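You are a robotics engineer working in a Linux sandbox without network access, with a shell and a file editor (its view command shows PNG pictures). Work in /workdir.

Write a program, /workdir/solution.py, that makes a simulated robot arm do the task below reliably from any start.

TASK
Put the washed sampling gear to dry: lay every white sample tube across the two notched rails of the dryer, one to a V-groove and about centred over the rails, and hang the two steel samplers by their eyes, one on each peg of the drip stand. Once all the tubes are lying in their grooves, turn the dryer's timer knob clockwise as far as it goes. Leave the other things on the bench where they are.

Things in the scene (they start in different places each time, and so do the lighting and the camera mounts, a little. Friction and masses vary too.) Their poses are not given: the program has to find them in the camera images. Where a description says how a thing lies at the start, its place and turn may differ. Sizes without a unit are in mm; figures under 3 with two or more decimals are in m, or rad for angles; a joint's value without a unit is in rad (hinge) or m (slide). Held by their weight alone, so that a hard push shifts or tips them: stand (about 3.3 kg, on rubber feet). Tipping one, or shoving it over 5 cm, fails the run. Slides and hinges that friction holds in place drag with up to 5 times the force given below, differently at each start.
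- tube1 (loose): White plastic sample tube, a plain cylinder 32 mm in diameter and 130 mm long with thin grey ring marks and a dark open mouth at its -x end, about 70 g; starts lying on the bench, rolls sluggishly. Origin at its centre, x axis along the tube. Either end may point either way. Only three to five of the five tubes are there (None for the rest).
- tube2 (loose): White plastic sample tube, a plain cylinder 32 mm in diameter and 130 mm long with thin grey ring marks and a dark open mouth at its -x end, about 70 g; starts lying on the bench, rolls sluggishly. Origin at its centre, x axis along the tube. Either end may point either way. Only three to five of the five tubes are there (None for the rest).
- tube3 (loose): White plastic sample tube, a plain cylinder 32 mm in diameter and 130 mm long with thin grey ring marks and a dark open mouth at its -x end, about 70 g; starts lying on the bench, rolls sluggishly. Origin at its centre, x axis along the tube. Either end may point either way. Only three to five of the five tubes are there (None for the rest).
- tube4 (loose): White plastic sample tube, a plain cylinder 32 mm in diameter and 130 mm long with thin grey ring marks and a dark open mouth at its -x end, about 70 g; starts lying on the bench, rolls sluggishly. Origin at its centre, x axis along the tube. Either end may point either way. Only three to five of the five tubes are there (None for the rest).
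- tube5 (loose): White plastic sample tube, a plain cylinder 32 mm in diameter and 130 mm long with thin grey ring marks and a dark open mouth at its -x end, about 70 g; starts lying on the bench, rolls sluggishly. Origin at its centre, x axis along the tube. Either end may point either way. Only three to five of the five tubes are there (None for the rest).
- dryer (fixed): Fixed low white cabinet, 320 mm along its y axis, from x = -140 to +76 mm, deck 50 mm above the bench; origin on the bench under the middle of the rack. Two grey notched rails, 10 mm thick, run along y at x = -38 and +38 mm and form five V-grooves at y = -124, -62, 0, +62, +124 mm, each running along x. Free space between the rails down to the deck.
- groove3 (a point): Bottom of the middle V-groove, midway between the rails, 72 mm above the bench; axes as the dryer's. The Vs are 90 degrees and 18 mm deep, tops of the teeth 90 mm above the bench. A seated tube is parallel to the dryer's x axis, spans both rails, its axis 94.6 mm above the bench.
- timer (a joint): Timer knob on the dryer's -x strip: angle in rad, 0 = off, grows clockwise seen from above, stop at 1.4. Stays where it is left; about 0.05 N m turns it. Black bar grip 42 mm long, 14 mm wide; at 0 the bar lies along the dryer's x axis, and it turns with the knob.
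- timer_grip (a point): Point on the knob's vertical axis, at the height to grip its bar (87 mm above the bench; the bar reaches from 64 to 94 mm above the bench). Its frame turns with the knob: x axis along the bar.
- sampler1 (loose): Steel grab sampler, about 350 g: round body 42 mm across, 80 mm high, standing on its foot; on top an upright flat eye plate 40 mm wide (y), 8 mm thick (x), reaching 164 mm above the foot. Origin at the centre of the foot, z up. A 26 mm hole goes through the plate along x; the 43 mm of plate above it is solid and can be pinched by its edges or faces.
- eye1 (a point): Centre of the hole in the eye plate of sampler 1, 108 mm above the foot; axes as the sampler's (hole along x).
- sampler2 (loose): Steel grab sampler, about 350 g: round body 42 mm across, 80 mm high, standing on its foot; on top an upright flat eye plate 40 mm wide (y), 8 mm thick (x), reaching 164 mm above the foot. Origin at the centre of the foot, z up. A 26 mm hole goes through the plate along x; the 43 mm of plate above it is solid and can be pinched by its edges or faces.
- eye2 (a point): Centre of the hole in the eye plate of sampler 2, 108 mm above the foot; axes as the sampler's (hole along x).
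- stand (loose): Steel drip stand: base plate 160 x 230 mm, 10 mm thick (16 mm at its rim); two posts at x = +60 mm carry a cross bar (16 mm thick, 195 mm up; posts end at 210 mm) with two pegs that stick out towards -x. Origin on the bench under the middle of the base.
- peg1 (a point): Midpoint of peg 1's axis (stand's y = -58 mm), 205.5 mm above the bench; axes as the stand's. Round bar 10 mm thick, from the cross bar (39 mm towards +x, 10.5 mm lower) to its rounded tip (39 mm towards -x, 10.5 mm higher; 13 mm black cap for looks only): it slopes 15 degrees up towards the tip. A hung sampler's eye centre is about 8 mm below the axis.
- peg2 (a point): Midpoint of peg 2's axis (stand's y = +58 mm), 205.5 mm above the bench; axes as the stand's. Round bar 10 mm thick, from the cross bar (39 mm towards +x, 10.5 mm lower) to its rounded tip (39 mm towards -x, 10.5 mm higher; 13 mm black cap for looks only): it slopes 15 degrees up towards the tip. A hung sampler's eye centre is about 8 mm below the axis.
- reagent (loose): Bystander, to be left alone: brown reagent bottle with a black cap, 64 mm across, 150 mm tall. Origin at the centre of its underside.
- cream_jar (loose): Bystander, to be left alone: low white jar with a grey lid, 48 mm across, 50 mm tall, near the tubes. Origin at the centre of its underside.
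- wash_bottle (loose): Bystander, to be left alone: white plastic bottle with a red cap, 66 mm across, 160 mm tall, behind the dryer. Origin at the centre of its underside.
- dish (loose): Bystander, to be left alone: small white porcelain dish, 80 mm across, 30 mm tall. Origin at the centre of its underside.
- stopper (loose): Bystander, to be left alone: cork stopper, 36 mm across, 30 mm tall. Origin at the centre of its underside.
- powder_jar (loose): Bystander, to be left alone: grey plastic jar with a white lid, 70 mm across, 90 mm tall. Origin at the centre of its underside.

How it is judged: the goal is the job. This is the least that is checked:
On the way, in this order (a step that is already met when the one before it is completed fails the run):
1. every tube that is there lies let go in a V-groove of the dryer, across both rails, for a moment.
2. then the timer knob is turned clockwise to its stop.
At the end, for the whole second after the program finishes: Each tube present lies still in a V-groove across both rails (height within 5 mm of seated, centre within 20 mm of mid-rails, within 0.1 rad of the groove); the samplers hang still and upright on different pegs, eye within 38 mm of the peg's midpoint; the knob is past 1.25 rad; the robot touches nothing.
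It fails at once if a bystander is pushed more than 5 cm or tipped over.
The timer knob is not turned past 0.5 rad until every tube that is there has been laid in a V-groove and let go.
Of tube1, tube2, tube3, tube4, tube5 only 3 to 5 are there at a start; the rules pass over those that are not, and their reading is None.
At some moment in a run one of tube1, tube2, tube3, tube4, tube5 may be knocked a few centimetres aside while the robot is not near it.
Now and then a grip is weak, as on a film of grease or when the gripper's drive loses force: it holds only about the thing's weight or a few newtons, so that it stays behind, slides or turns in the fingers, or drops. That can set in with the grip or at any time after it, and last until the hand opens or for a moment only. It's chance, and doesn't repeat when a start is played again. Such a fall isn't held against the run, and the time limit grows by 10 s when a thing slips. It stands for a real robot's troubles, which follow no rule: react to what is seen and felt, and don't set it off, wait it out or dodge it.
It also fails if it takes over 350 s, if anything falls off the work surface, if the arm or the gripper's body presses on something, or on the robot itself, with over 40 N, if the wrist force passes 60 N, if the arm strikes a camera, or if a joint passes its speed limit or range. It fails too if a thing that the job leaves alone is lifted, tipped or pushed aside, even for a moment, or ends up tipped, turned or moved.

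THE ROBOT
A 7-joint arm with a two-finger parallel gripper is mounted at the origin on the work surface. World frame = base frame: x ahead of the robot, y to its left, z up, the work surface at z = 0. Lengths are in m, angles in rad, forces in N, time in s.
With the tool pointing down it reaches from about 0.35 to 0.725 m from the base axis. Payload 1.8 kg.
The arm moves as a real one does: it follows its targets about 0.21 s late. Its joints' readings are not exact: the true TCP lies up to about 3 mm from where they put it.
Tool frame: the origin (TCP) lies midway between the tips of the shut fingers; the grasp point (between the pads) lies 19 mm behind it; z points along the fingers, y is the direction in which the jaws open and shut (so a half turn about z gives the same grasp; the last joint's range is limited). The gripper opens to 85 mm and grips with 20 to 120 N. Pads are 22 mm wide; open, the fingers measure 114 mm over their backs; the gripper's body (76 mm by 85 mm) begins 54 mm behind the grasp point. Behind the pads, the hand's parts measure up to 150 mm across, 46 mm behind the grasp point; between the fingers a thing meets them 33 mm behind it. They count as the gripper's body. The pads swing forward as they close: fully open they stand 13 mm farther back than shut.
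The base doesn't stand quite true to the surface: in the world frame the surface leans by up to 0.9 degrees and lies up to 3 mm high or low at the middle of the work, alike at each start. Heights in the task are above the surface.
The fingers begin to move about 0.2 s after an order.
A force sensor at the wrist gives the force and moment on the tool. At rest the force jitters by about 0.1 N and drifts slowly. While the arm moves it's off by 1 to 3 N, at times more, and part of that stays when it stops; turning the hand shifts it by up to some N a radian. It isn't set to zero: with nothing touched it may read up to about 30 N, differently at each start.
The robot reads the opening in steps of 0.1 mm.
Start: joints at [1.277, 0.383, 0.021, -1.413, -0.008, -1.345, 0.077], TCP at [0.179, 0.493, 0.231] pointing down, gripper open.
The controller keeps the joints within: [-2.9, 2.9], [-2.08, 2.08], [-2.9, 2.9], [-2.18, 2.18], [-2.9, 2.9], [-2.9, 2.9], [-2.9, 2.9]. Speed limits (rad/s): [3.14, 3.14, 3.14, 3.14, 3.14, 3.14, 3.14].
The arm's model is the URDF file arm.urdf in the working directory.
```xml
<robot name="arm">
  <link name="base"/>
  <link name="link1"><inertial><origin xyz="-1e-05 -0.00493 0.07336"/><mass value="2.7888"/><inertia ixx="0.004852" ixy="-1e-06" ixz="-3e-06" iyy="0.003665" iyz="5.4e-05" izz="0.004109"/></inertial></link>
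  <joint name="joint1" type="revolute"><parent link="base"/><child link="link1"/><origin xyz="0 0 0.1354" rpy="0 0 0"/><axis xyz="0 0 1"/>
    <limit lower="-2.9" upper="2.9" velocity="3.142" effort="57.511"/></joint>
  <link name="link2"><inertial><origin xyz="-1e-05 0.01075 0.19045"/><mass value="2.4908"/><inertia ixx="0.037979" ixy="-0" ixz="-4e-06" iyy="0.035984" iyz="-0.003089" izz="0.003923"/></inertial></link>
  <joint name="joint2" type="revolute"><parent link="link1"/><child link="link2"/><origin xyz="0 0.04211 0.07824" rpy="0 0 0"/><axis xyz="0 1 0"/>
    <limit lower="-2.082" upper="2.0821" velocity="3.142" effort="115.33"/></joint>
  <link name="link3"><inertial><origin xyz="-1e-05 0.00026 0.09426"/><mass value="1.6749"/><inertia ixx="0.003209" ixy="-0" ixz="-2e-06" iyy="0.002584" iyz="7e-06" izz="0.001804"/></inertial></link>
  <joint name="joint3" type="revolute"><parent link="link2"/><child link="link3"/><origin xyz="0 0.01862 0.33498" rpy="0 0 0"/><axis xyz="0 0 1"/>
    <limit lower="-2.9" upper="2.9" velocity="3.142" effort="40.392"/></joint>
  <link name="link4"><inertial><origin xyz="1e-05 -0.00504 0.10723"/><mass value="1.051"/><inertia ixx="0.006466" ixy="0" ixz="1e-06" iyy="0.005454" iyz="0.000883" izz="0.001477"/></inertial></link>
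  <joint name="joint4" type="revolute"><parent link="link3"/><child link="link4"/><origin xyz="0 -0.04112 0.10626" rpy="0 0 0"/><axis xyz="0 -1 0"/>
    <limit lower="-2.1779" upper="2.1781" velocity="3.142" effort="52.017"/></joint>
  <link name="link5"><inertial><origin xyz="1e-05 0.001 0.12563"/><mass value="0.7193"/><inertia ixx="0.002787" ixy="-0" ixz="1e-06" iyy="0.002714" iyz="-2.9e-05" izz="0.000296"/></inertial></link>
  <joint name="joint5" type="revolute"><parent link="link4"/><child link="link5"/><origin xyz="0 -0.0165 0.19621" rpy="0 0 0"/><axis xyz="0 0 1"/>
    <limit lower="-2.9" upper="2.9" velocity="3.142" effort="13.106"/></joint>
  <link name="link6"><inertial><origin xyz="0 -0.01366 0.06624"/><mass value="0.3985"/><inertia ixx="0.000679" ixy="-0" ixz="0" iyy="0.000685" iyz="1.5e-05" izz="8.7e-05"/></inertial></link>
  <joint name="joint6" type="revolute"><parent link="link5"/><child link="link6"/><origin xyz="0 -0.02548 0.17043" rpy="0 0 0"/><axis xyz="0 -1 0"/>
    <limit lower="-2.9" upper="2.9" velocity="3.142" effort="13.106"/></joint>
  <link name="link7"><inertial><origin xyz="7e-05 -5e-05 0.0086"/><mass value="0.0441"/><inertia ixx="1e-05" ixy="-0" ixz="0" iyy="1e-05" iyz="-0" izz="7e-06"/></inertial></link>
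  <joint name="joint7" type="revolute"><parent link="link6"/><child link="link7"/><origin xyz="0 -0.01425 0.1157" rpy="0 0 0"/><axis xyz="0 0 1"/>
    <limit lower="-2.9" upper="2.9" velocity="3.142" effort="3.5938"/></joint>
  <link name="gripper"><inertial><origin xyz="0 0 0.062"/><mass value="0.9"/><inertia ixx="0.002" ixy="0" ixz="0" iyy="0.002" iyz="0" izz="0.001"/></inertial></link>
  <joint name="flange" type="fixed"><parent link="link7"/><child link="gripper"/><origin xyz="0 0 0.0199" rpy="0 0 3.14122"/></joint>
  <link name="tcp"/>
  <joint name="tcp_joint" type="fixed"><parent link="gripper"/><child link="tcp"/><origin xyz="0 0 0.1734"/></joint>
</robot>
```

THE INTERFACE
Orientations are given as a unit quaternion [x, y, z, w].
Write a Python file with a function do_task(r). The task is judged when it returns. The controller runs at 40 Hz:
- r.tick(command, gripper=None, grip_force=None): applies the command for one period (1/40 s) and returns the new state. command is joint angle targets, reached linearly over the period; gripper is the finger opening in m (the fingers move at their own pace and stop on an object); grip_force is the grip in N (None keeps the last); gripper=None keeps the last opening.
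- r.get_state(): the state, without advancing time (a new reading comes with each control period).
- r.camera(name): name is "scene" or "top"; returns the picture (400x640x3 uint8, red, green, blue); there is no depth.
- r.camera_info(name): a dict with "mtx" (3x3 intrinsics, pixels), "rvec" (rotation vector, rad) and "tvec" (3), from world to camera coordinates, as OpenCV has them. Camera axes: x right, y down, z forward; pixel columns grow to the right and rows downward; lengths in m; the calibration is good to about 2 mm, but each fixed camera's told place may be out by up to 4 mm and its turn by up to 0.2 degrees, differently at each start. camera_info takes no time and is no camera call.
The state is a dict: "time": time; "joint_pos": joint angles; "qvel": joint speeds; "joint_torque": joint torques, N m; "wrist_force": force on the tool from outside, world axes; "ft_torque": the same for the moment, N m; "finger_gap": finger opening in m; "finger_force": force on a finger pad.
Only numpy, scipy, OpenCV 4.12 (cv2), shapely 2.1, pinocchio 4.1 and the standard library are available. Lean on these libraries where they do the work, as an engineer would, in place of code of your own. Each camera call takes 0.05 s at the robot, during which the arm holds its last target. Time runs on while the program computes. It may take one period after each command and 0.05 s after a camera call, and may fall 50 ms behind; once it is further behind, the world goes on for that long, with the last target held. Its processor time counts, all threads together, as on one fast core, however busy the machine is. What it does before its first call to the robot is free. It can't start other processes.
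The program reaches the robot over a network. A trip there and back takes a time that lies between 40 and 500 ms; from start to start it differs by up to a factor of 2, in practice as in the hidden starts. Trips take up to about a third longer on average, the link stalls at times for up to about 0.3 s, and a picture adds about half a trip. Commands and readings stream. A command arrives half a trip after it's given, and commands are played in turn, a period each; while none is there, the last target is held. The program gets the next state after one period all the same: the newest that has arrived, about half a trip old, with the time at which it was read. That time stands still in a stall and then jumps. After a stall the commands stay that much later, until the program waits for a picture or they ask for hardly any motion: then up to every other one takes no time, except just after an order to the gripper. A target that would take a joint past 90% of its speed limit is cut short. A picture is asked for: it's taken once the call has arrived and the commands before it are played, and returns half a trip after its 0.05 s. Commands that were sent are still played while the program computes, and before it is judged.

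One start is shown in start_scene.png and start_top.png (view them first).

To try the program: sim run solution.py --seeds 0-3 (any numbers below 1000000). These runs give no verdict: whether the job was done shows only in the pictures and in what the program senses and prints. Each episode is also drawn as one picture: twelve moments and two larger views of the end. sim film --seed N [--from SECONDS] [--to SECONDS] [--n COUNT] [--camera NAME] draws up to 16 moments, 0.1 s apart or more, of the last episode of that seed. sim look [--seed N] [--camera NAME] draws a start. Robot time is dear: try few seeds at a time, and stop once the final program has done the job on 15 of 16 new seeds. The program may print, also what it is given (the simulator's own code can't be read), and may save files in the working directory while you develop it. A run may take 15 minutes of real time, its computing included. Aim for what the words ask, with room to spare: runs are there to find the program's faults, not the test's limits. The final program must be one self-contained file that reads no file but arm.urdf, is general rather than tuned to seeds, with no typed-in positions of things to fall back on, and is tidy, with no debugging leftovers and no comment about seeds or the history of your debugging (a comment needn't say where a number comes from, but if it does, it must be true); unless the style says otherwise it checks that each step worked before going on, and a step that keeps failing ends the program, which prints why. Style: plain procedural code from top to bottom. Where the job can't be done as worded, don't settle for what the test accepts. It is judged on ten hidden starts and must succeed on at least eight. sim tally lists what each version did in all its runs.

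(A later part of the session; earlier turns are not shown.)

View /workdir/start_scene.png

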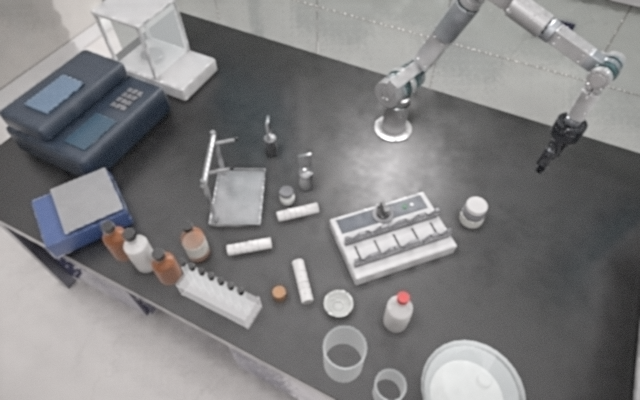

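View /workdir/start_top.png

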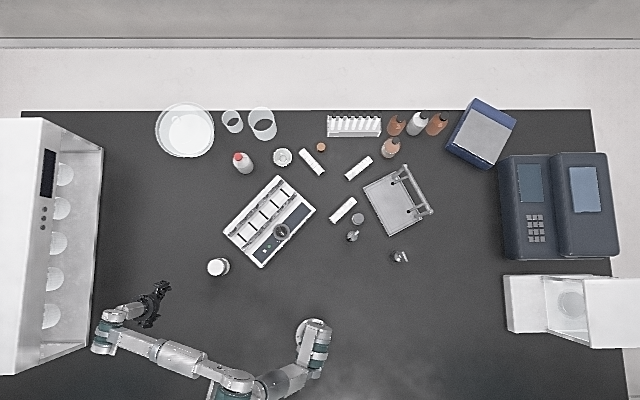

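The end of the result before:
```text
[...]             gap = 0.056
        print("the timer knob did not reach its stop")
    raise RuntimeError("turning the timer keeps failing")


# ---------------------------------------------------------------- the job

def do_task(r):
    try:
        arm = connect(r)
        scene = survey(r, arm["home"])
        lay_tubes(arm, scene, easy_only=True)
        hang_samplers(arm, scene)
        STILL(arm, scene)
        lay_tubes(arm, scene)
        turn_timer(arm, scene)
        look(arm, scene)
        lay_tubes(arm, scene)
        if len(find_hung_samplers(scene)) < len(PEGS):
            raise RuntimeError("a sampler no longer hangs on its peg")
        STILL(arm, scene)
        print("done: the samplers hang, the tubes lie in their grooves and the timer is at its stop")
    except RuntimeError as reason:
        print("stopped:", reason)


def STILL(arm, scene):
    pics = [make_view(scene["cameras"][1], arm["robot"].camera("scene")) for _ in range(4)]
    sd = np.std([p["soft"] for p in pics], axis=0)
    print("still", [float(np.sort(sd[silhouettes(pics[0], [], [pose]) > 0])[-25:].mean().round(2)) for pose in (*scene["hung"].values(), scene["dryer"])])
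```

```bash
cd /workdir; cat dev/faults.py dev/wrap.py dev/pp.py; ls data pics | head -100; sim tally
```

View /workdir/pics/film_32_3.png

```text


def do_task(r):
    mode = {32816: "mid", 46531: "front", 1094: "low", 38130: "tubes", 22488: "front", 4784: "mid"}[int(abs(r.camera_info("top")["tvec"][0]) * 1e6)]
    print("mode", mode)
    arm = connect(r); scene = survey(r, arm["home"]); G = globals()
    real_hang, real_lay = hang_sampler, lay_tube
    n = [0]
    def faulty_hang(arm, scene, grasp, peg):
        n[0] += 1
        if n[0] > 1: return real_hang(arm, scene, grasp, peg)
        if mode == "low":
            move(arm, grasp["position"], speed=0.02); settle(arm); set_fingers(arm, 0.05, speed=0.05)
            move(arm, grasp["position"] + 0.017 * UP); settle(arm); close_on(arm, 0.04, 40)
            return real_hang(arm, scene, grasp, peg)
        real_tick = tick; front = place(scene["stand"], peg_point(peg, -0.07)); d0 = np.linalg.norm((front - grasp["position"])[:2])
        def t(arm, joints=None, gap=None, force=None):
            if np.linalg.norm((hand_pose(arm)[0] - front)[:2]) < (0.006 if mode == "front" else 0.8 * d0) and n[0] == 1:
                real_tick(arm, joints, 0.044, None); n[0] = 1.5; n.append(16)
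            elif n[0] == 1.5:
                n[1] -= 1; real_tick(arm, joints, 0.026 if n[1] == 0 else None, None)
                if n[1] == 0: n[0] = 2
            else: real_tick(arm, joints, gap, force)
        G["tick"] = t
        try: return real_hang(arm, scene, grasp, peg)
        finally: G["tick"] = real_tick
    def faulty_lay(arm, scene, grasp):
        n[0] += 1
        if n[0] not in (1, 3): return real_lay(arm, scene, grasp)
        dryer = scene["dryer"]; hover(arm, scene, grasp); descend(arm, grasp, 0.025); lift(arm, grasp, 0.032, 40)
        goal = np.r_[place(dryer, (-0.06, 0.04, 0.125)), dryer[3] + 0.4, 0] if n[0] == 1 else np.r_[place(dryer, (-0.03, -0.205, 0.018)), dryer[3], 0]
        p, turn = min((carried_to(grasp, goal + (0, 0, 0, f, 0)) for f in (0, np.pi)), key=lambda x: abs(wrap(azimuth(x[1][:, 0]) - azimuth(x[0]))))
        travel(arm, obstacles(scene, grasp["pose"]), p, turn, 0.01); settle(arm); set_fingers(arm, 0.04, speed=0.04)
        if n[0] == 3:
            move(arm, p + 0.04 * UP); s = place(dryer, (-0.03, -0.245, 0.01)); tick(arm, gap=0.0); t2 = pointing_down(hand_yaw(s, dryer[3] + np.pi / 2))
            move(arm, s + 0.045 * UP, t2); move(arm, s, speed=0.04); move(arm, place(dryer, (-0.03, -0.207, 0.01)), speed=0.015, steady=True); settle(arm); move(arm, s)
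        back_off(arm, 0.06)
    if mode == "tubes":
        G["lay_tube"] = faulty_lay; lay_tubes(arm, scene)
    else:
        scene["views"] = [{**v, "empty": e} for v, e in zip(scene["views"], scene["empties"])]
        G["hang_sampler"] = faulty_hang; hang_samplers(arm, scene)
    print("finished")


_inner = do_task
def do_task(r):
    import pickle, os, builtins, traceback
    log = {'ticks': [], 'pics': [], 'notes': [], 'info': {n: r.camera_info(n) for n in ('top', 'scene')}}
    class W:
        def tick(s, q, gripper=None, grip_force=None):
            st = r.tick(q, gripper, grip_force); log['ticks'].append((np.array(q), gripper, grip_force, st)); return st
        def get_state(s): return r.get_state()
        def camera(s, n):
            p = r.camera(n); log['pics'].append((n, r.get_state()['time'], p)); return p
        def camera_info(s, n): return r.camera_info(n)
    def say(*a):
        t = r.get_state()['time']; log['notes'].append((t, a)); builtins.print('%.1f' % t, *a)
    globals()['print'] = say
    np.set_printoptions(precision=4, suppress=True, linewidth=200)
    try:
        _inner(W())
    except Exception:
        builtins.print(traceback.format_exc())
    name = 'data/run%03d_%d.pkl' % (len([f for f in os.listdir('data') if f.startswith('run')]), int(abs(log['info']['top']['tvec'][0]) * 1e6))
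    builtins.print(name); pickle.dump(log, open(name, 'wb'))
import pickle,glob,cv2,numpy as np,sys
z=lambda x:cv2.resize(x,None,fx=3,fy=3,interpolation=cv2.INTER_CUBIC)
rows=[]
for a in sys.argv[1:]:
    n,t=a.split(':'); L=pickle.load(open(glob.glob('data/run%03d*'%int(n))[0],'rb')); P=L['pics']
    i=min([i for i in range(len(P)) if P[i][0]=='top'],key=lambda i:abs(P[i][1]-float(t)))
    row=np.hstack([z(P[i][2][120:300,170:490]),z(P[i+1][2][130:310,175:515])]); cv2.putText(row,'%s %.0f'%(n,P[i][1]),(5,25),0,.8,(255,255,0),2); rows.append(row)
cv2.imwrite('pics/m.png',np.vstack(rows)[...,::-1])
data:
acc.pk
cap00_46531.pkl
cap01_32816.pkl
cap02_1094.pkl
cap03_33764.pkl
cap04_38130.pkl
cap05_22488.pkl
cap06_21892.pkl
cap07_46065.pkl
cap08_21540.pkl
cap09_35644.pkl
cap10_4299.pkl
cap11_19146.pkl
cap12_4784.pkl
cap13_19423.pkl
run000_32816.pkl
run001_38130.pkl
run002_46531.pkl
run003_22488.pkl
run004_1094.pkl
run005_33764.pkl
run006_21892.pkl
run007_35644.pkl
run008_46065.pkl
run009_4784.pkl
run010_19146.pkl
run011_19423.pkl
run012_21540.pkl
run013_1094.pkl
run014_46531.pkl
run015_38130.pkl
run016_32816.pkl
touch.pk

pics:
film_15_0.png
film_16_0.png
film_20_1.png
film_20_2.png
film_20_3.png
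film_20_4.png
film_24_5.png
film_24_6.png
film_24_7.png
film_24_8.png
film_28_10.png
film_28_11.png
film_28_12.png
film_28_9.png
film_32_0.png
film_32_1.png
film_32_2.png
film_32_3.png
look_1.png
look_2.png
look_3.png
look_4.png
m.png
m0.png
m1.png
m2.png
part_0_5.png
part_1_8.png
part_2_5.png
version 1, dev/cap.py: 2 runs, on seeds 0-1; peak wrist force 0 N, highest fall 0 mm, largest shift of a thing to be left alone 0 mm
version 2, dev/cap.py: 12 runs, on seeds 2-13; peak wrist force 0 N, highest fall 0 mm, largest shift of a thing to be left alone 0 mm
version 3, dev/touch.py: 1 runs, on seeds 0; peak wrist force 18 N, highest fall 0 mm, largest shift of a thing to be left alone 0 mm
version 4, dev/logged.py: 1 runs, on seeds 0; peak wrist force 9 N, highest fall 0 mm, largest shift of a thing to be left alone 0 mm
version 5, dev/x.py: 4 runs, on seeds 1-4; peak wrist force 6 N, highest fall 638 mm, largest shift of a thing to be left alone 1 mm
version 6, dev/logged.py: 4 runs, on seeds 5-8; peak wrist force 11 N, highest fall 577 mm, largest shift of a thing to be left alone 1 mm
version 7, dev/logged.py: 4 runs, on seeds 9-12; peak wrist force 8 N, highest fall 1 mm, largest shift of a thing to be left alone 0 mm
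version 8, dev/x.py: 4 runs, on seeds 0-3; peak wrist force 15 N, highest fall 638 mm, largest shift of a thing to be left alone 21 mm
The program as it stands hasn't run.
```

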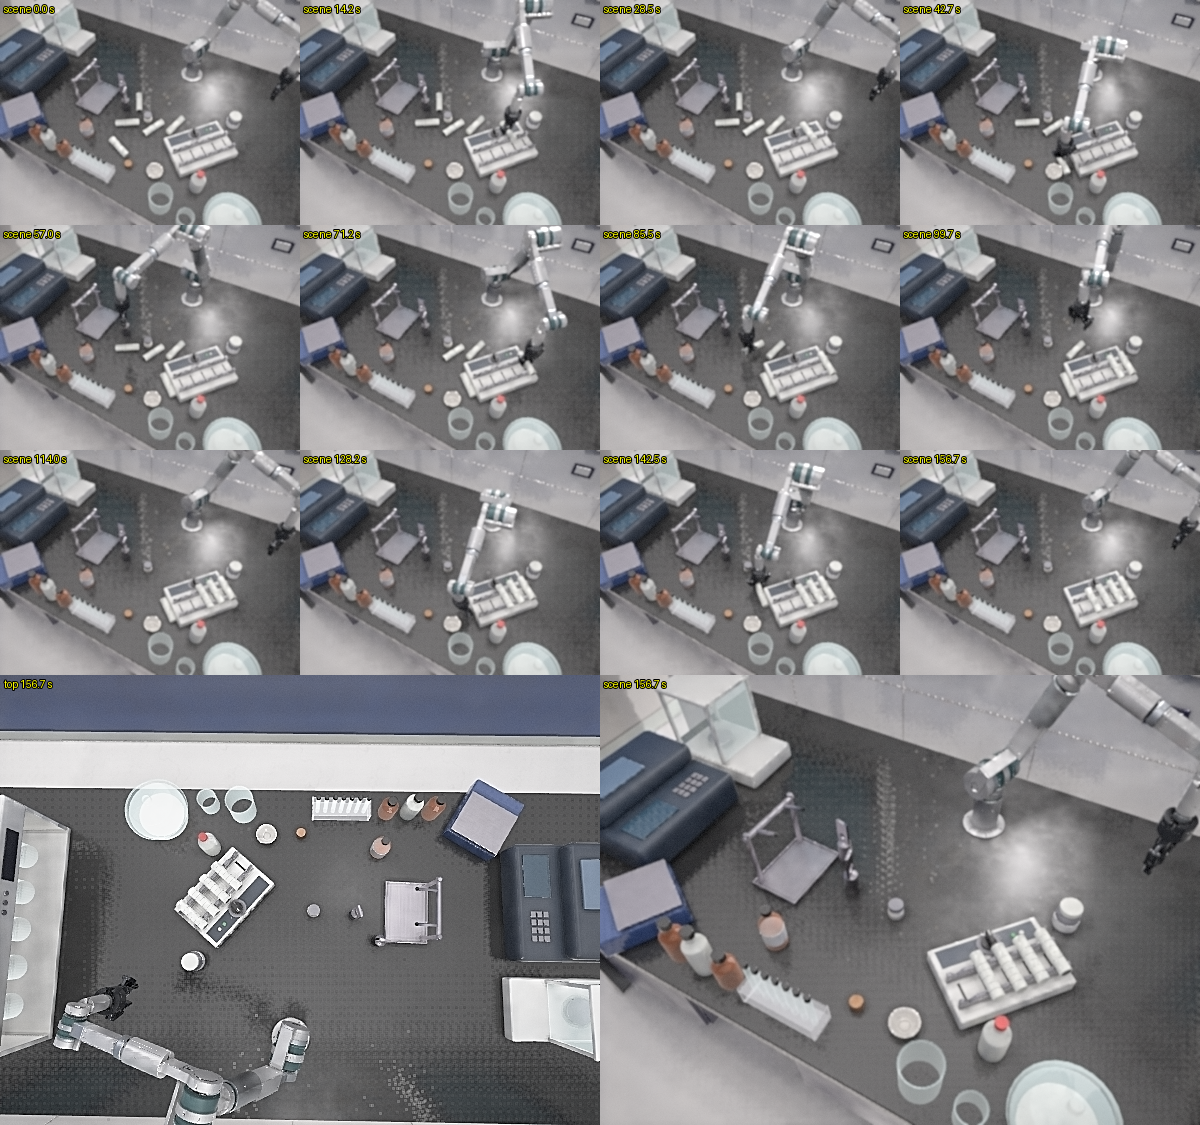

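```bash
cd /workdir; sim film --seed 3 --from 28 --to 58 --n 16 --camera top; python3 - <<'E'
import pickle,glob
for n in (15,16):
    L=pickle.load(open(glob.glob('data/run%03d*'%n)[0],'rb'))
    for t,a in L['notes']: print('%.1f'%t,str(a)[:260])
E
ls -t /tmp/bash_jobs.*/ | head -3; grep -l "left alone" /tmp/bash_jobs.*/*/stdout | xargs grep -h "left alone" | tail -20
```

```text
picture: /workdir/pics/part_3_3.png
0.0 ('mode', 'tubes')
2.4 ('racked', [])
10.2 ('lift', 0.030562, 40.055410265922546, None)
18.3 ('racked', [([-0.081, 0.065, 0.087], 0.32)])
18.4 ('tube', array([0.43140657, 0.25889735, 0.08746628, 0.76785603, 0.31657303]), {'room': np.float64(0.011712753418434751), 'gap': 0.06, 'along': -0.057, 'lean': 0}, 0.124)
20.7 ('knock area', np.float64(0.0))
24.5 ('the fingers did not close on the thing',)
30.0 ('racked', [([-0.076, 0.064, 0.091], 0.42)])
36.8 ('lift', 0.030208, 39.448617696762085, None)
53.9 ('racked', [])
54.6 ('tube', array([ 0.54827499, -0.17099706,  0.016     ,  2.1328874 ,  0.        ]), {'room': 0.012, 'gap': 0.06, 'along': np.float64(0.0), 'lean': 0}, 0.124)
58.0 ('knock area', np.float64(0.0))
62.4 ('lift', 0.030562, 39.915552735328674, None)
70.2 ('touch', None, 39.85915660858154)
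75.6 ('racked', [([-0.0, 0.125, 0.095], 0.0)])
76.3 ('tube', array([ 0.50676591, -0.02234843,  0.016     ,  2.73954629,  0.        ]), {'room': np.float64(0.011434110545756847), 'gap': 0.06, 'along': np.float64(-0.04), 'lean': 0}, 0.062)
80.3 ('knock area', np.float64(0.0))
84.6 ('lift', 0.030562, 39.82414662837982, None)
91.5 ('touch', array([6.68668752e-04, 8.10555734e-06, 6.83664808e-03]), 44.18963134288788)
97.0 ('racked', [([-0.003, 0.063, 0.095], 0.0), ([-0.001, 0.125, 0.095], 0.0)])
97.7 ('tube', array([0.43357946, 0.0775432 , 0.016     , 2.92156815, 0.        ]), {'room': np.float64(0.011607711084419475), 'gap': 0.06, 'along': np.float64(0.0), 'lean': 0}, 0.0)
100.4 ('knock area', np.float64(0.0))
104.7 ('lift', 0.030562, 39.62239980697632, None)
110.8 ('touch', None, 39.593095779418945)
116.3 ('racked', [([-0.001, 0.002, 0.095], 0.0), ([-0.003, 0.063, 0.095], 0.0), ([-0.001, 0.125, 0.095], 0.0)])
117.0 ('pushing a hemmed-in tube into the open',)
135.3 ('racked', [([-0.001, 0.002, 0.095], 0.0), ([-0.003, 0.063, 0.095], 0.0), ([-0.001, 0.125, 0.095], 0.0)])
135.4 ('tube', array([0.5881034 , 0.06847655, 0.016     , 0.80120107, 0.        ]), {'room': 0.012, 'gap': 0.06, 'along': -0.057, 'lean': 0}, -0.062)
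138.4 ('knock area', np.float64(0.0))
142.7 ('lift', 0.030444, 39.53899025917053, None)
147.9 ('touch', None, 39.59336221218109)
153.1 ('racked', [([-0.001, -0.061, 0.095], 0.0), ([-0.001, 0.001, 0.095], 0.0), ([-0.003, 0.063, 0.095], 0.0), ([-0.001, 0.125, 0.095], 0.0)])
0.0 ('mode', 'mid')
2.6 ('refit', [(array([ 0.31136355, -0.3059002 ,  0.        ,  2.2300933 ,  0.        ]), np.float64(78.98945999145508)), (array([ 0.4168219 , -0.15144435,  0.        ,  3.04767121,  0.        ]), np.float64(78.01090011596679))])
14.2 ('peg shift', np.float64(0.000535410423276166), np.float64(0.00019736098544735972))
15.0 ('sampler', array([ 0.4168219 , -0.15144435,  0.        ,  3.04767121,  0.        ]), 0.006, 0.04)
21.9 ('spin', 0)
23.3 ('edges', 0.006, 0.066)
31.0 ('lift', 0.038821999999999995, 80.68101525306702, np.float64(3.694525975697087))
34.3 ('the sampler slipped out of the fingers',)
39.8 ('refit', [(array([ 0.31127207, -0.30587601,  0.        ,  2.23707537,  0.        ]), np.float64(79.01331024169922)), (array([ 0.41117832, -0.15332033,  0.        ,  3.12020192,  0.        ]), np.float64(1.104324448108673))])
39.8 ('hangs', -0.058, array([ 0.01170413, -0.0549392 ,  0.08759527]), array([1.3604735, 1.4424033], dtype=float32))
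39.8 ('hangs', 0.058, array([0.0089614 , 0.05536013, 0.0924623 ]), array([2.1069698, 1.0278018], dtype=float32))
40.8 ('dropped', ('sam', array([ 0.55125997, -0.02857817,  0.021     ,  2.81160785,  0.        ]), np.float32(67.36858), array([0.40539654, 0.01500701, 0.        , 1.19954947, 0.        ]), np.float64(47.55435428619385)))
40.8 ('a sampler has fallen over',)
40.8 ('fallen', array([ 0.55125997, -0.02857817,  0.021     ,  2.81160785,  0.        ]), {'merit': 0.01, 'room': 0.012, 'position': array([ 0.51363249, -0.01569046,  0.01227979]), 'turn': array([[ 9.16636948e-01, -3.24028656e-01,  2.34055839e-01],
       [-3.13955
49.7 ('lift', 0.038821999999999995, 100.86031079292297, np.float64(4.276350613376596))
68.4 ('refit', [(array([ 0.29723178, -0.30962504,  0.        ,  1.32106924,  0.        ]), np.float64(7.5532749325037))])
68.4 ('hangs', -0.058, array([ 0.01133683, -0.05567488,  0.08868387]), array([1.633057 , 1.4866655], dtype=float32))
68.4 ('hangs', 0.058, array([0.01182478, 0.05417414, 0.09612224]), array([1.5986315, 1.1097457], dtype=float32))
69.3 ('dropped', ('sam', array([ 0.34041662, -0.28120558,  0.021     ,  0.70734507,  0.        ]), np.float32(64.874306), array([ 0.20558194, -0.35985828,  0.        ,  2.48938734,  0.        ]), np.float64(39.224725532531735)))
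69.3 ('a sampler has fallen over',)
69.3 ('fallen', array([ 0.34041662, -0.28120558,  0.021     ,  0.70734507,  0.        ]), {'merit': 0.012, 'room': 0.012, 'position': array([ 0.36967645, -0.25619068,  0.01271045]), 'turn': array([[ 7.00089042e-01,  6.49818080e-01, -2.95992900e-01],
       [ 5.9852
78.5 ('lift', 0.039057999999999995, 100.785391330719, np.float64(3.442766852261034))
95.5 ('refit', [])
95.5 ('hangs', -0.058, array([ 0.01065633, -0.05611253,  0.08952044]), array([1.4712567, 1.0556704], dtype=float32))
95.6 ('hangs', 0.058, array([0.00768662, 0.05528266, 0.09402482]), array([2.0402706, 1.1244313], dtype=float32))
96.7 ('dropped', ('sam', array([ 0.21907855, -0.35542047,  0.021     ,  3.80271948,  0.        ]), np.float32(63.389862), array([ 0.33729194, -0.25499023,  0.        ,  2.42284815,  0.        ]), np.float64(82.23996810913086)))
97.7 ('dropped', ('sam', array([ 0.21907855, -0.35542047,  0.021     ,  3.80271948,  0.        ]), np.float32(63.389862), array([ 0.20699395, -0.36090086,  0.        ,  2.57772682,  0.        ]), np.float64(38.975802993774415)))
97.7 ('a sampler has fallen over',)
97.7 ('fallen', array([ 0.21907855, -0.35542047,  0.021     ,  3.80271948,  0.        ]), {'merit': 0.012, 'room': 0.012, 'position': array([ 0.18869422, -0.3790568 ,  0.01271045]), 'turn': array([[-7.26994230e-01, -6.14006645e-01,  3.07368231e-01],
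       [-5.6553
107.1 ('lift', 0.039057999999999995, 100.84983944892883, np.float64(4.2217766979886555))
125.7 ('refit', [(array([ 0.33721114, -0.25570585,  0.        ,  2.37555314,  0.        ]), np.float64(80.78903274536133))])
125.7 ('hangs', -0.058, array([ 0.01161714, -0.05631408,  0.09060185]), array([1.3112952, 1.0436417], dtype=float32))
125.7 ('hangs', 0.058, array([0.0076737 , 0.05525522, 0.09422104]), array([2.049338  , 0.81010664], dtype=float32))
126.7 ('dropped', ('sam', array([ 0.29266708, -0.2815043 ,  0.021     ,  4.06905672,  0.        ]), np.float32(18.076721), array([ 0.21284953, -0.36600074,  0.        ,  2.69776588,  0.        ]), np.float64(68.0733470916748)))
126.7 ('sampler', array([ 0.33721114, -0.25570585,  0.        ,  2.37555314,  0.        ]), 0.006, 0.04)
133.1 ('spin', 0)
134.4 ('edges', 0.006, 0.066)
141.5 ('lift', 0.038821999999999995, 80.53938031196594, np.float64(3.7975841737734637))
154.0 ('seat', array([-1.14056520e-07, -5.66734762e-04, -9.55056581e-03]), 80.56925296783447)
155.5 ('sampler', array([ 0.21284953, -0.36600074,  0.        ,  2.69776588,  0.        ]), 0.006, 0.04)
163.1 ('spin', 0)
164.3 ('edges', 0.006, 0.066)
171.4 ('lift', 0.038821999999999995, 80.69689393043518, np.float64(4.382366622092637))
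182.7 ('seat', array([-7.05715497e-05, -7.99485821e-04, -9.75184371e-03]), 80.8562958240509)
188.5 ('refit', [])
188.5 ('hangs', -0.058, array([ 0.05096014, -0.05952407,  0.08492116]), array([17.32427 , 19.389349], dtype=float32))
188.5 ('hangs', 0.058, array([0.05661682, 0.05676188, 0.07626121]), array([16.234516, 19.212994], dtype=float32))
188.5 ('finished',)
5c6aae02f202
```

View /workdir/pics/part_3_3.png

```bash
cd /workdir; sim film --seed 0 --from 50 --to 68 --n 16 --camera scene
```

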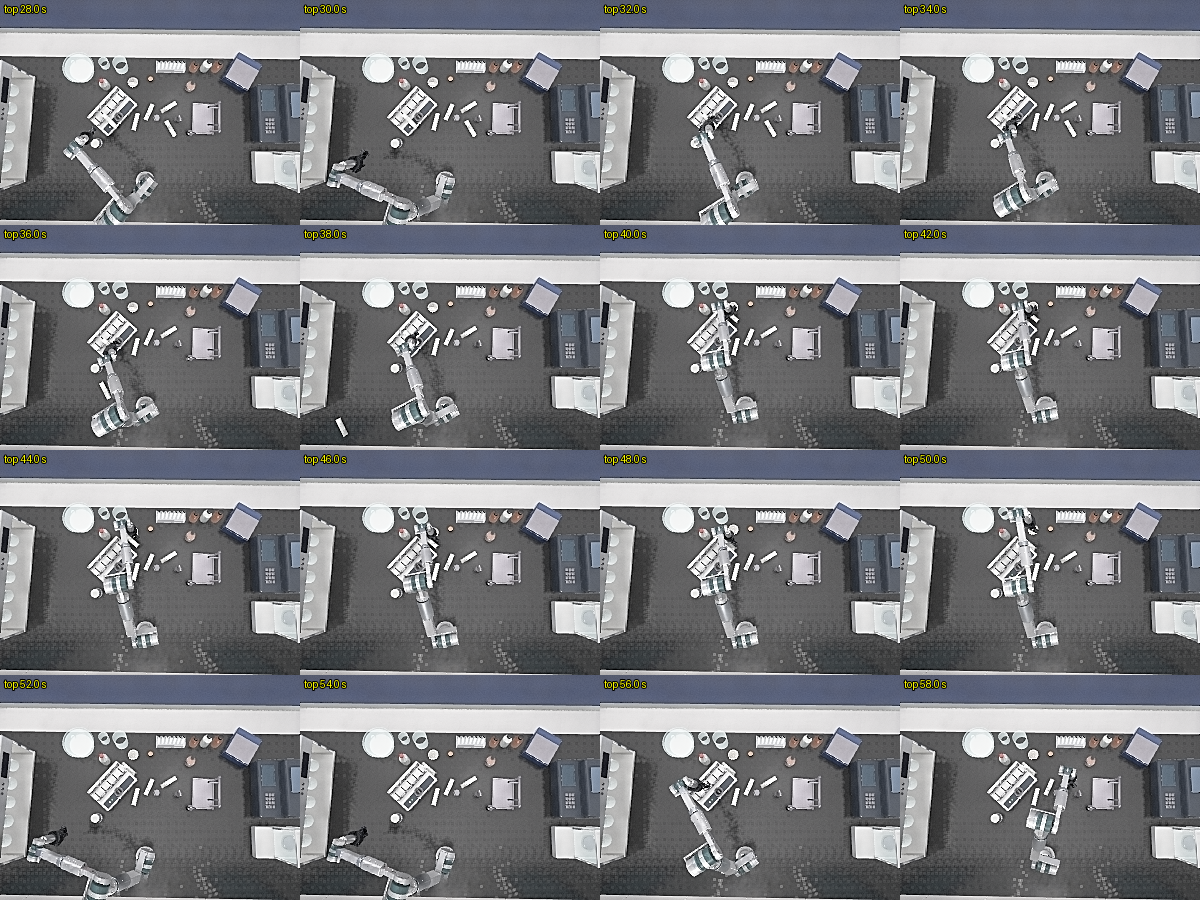

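```text
picture: /workdir/pics/part_4_0.png
```

View /workdir/pics/part_4_0.png

```bash
cd /workdir; cat dev/tl.py dev/kn.py dev/p2.py; python3 dev/tl.py 16 49 68 0.5; for d in $(ls -t /tmp/bash_jobs.*/); do grep -H -i "shift of\|peak wrist" /tmp/bash_jobs.*/$d/stdout; done 2>/dev/null | grep -v "^.*version" | head -20
```

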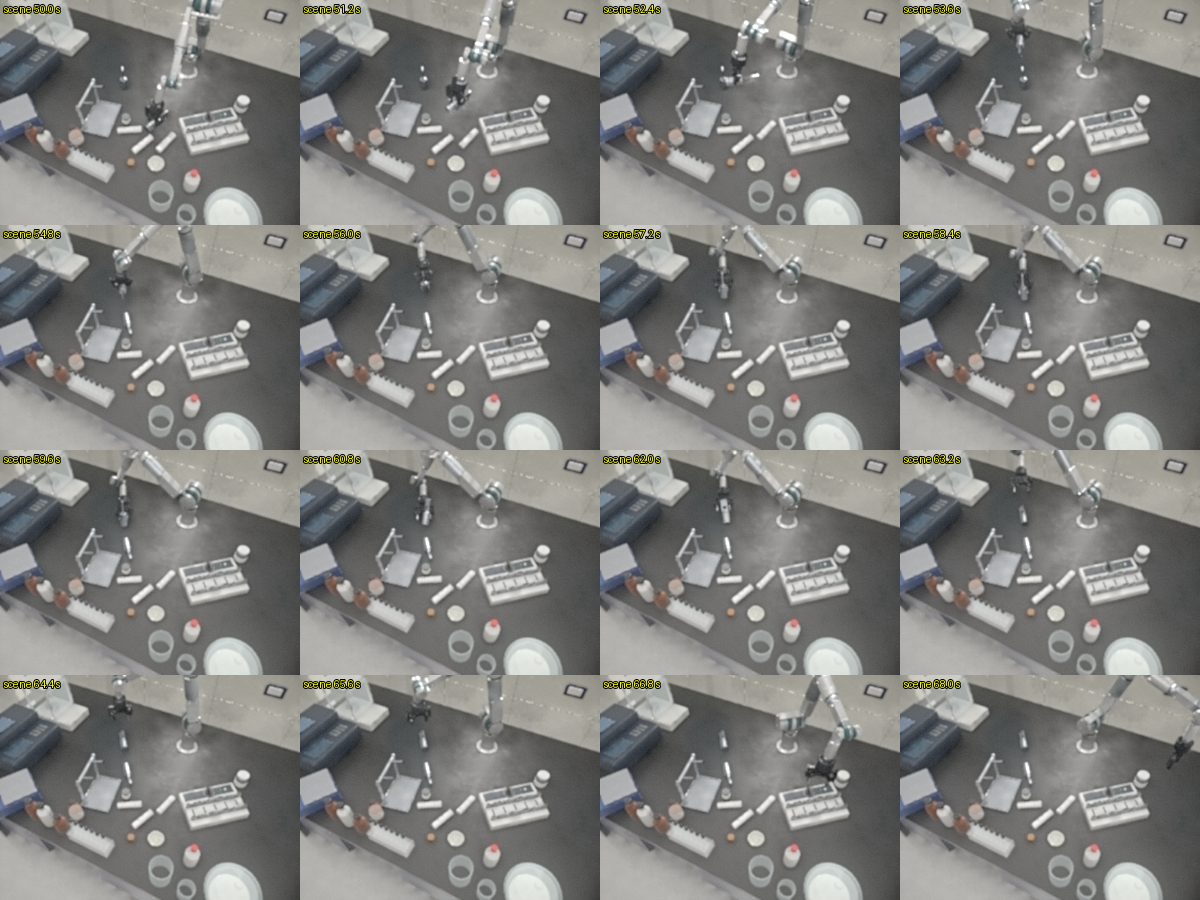

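```text
import pickle,glob,sys
exec(open('solution.py').read())
np.set_printoptions(precision=2,suppress=True,linewidth=190)
L=pickle.load(open(glob.glob('data/run%03d*'%int(sys.argv[1]))[0],'rb'))
class R:
    def get_state(s): return L['ticks'][0][3]
arm=connect(R()); t0,t1,st=float(sys.argv[2]),float(sys.argv[3]),int(sys.argv[4])
for q,g,f,s in [x for x in L['ticks'] if t0<=x[3]['time']<=t1][::st]:
    p,Rr=hand_pose(arm,s['joint_pos']); pc,Rc=hand_pose(arm,q)
    print('%.2f'%s['time'],(p*1e3).round(1),((pc-p)*1e3).round(1),'yaw %.3f %.3f'%(azimuth(Rr[:,0]),azimuth(Rc[:,0])),s['wrist_force'],s['ft_torque'],'%.1f %.1f'%(s['finger_gap']*1e3,s['finger_force']))
import pickle,glob,sys
exec(open('solution.py').read())
np.set_printoptions(precision=3,suppress=True,linewidth=170,legacy='1.25')
for n in map(int,sys.argv[1:]):
    L=pickle.load(open(glob.glob('data/run%03d*'%n)[0],'rb')); P=L['pics']
    pairs=[(P[i][1],P[i][2],P[i+1][2]) for i in range(len(P)-1) if P[i][0]=='top']
    class R:
        def camera(s,n): return pairs[0][1+(n=='scene')]
        def camera_info(s,n): return L['info'][n]
    sc=survey(R(),np.array([.18,.49,.23])); old=sc['tubes']; print('run',n,[t[:2].round(2).tolist() for t in old])
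    for t,*pics in pairs[1:7]:
        new=find_bench_tubes([make_view(c,p) for c,p in zip(sc['cameras'],pics)],sc['dryer'])
        d=lambda A,B:[a[[0,1,3]].round(2).tolist() for a in A if all(np.linalg.norm(a[:2]-b[:2])>.006 for b in B)]
        print('  %.0f gone'%t,d(old,new),'new',d(new,old)); old=new
    weak=[(round(s['time'],1),round(s['finger_force'],1)) for q,g,f,s in L['ticks'] if 0.03<s['finger_gap']<0.041 and 3<s['finger_force']<18]
    print('  weak',len(weak),weak[::8])
import pickle,glob,time,sys
exec(open('src/a_head.py').read()+open('src/b_vision.py').read())
np.set_printoptions(precision=3,suppress=True,linewidth=170)
def draw(im,v,model,pose,S,c):
    for p in project(v,place(pose,outline_in(v,model,pose)[0])): cv2.circle(im,tuple(int(a) for a in (p+.5)*S),1,c,-1)
tiles=[];crops=[]
for f in sorted(glob.glob('data/cap*')):
    d=pickle.load(open(f,'rb')); t0=time.process_time()
    pics=[d['top'][0],d['scene'][0]]
    class R:
        def camera(s,n): return d[n][0]
        def camera_info(s,n): return d[n+'_info']
    sc=survey(R(),np.array([.18,.49,.23])); views=sc['views']; dryer=sc['dryer']; stand=sc['stand']; tubes=sc['tubes']; sm=sc['standing']; by=sc['bystanders']
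    print(f[5:10],len(tubes),[(p[:2].round(2).tolist(),int(s)) for p,s in DEBUG[-1][:4]],round(time.process_time()-t0,1))
    S=2; im=cv2.resize(pics[0],None,fx=S,fy=S,interpolation=cv2.INTER_CUBIC); v=views[0]
    draw(im,v,dryer_outline,dryer,S,(255,0,0)); draw(im,v,stand_outline,stand,S,(255,0,0))
    for t in tubes: draw(im,v,tube_outline,t,S,(0,200,0))
    for s in sm: draw(im,v,sampler_outline,s,S,(255,255,0))
    for b,_,h in by:
        for p in project(v,np.c_[np.array(b.exterior.coords),np.full(len(b.exterior.coords),h)]): cv2.circle(im,tuple(int(a) for a in (p+.5)*S),1,(0,120,255),-1)
    tiles.append(im[250:630,360:920])
    for s in sm:
        row=[]
        for v,p in zip(views,pics):
            c=project(v,place(s,[0,0,.11])).astype(int); big=cv2.resize(p,None,fx=5,fy=5,interpolation=cv2.INTER_CUBIC)
            for q in project(v,place(s,[[0,-.02,.164],[0,.02,.164],[0,0,.079]])): cv2.circle(big,tuple(int(a) for a in (q+.5)*5),2,(255,0,0),-1)
            row.append(big[c[1]*5-100:c[1]*5+100,c[0]*5-70:c[0]*5+70])
        crops.append(np.hstack(row))
def mont(t,n,name):
    while len(t)%n: t.append(t[0]*0)
    cv2.imwrite(name,np.vstack([np.hstack(t[i:i+n]) for i in range(0,len(t),n)])[...,::-1])
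mont(tiles,4,'pics/m.png'); mont(crops,7,'pics/m1.png')
Traceback (most recent call last):
  File "/workdir/dev/tl.py", line 7, in <module>
    arm=connect(R()); t0,t1,st=float(sys.argv[2]),float(sys.argv[3]),int(sys.argv[4])
                                                                     ~~~^^^^^^^^^^^^^
ValueError: invalid literal for int() with base 10: '0.5'
```

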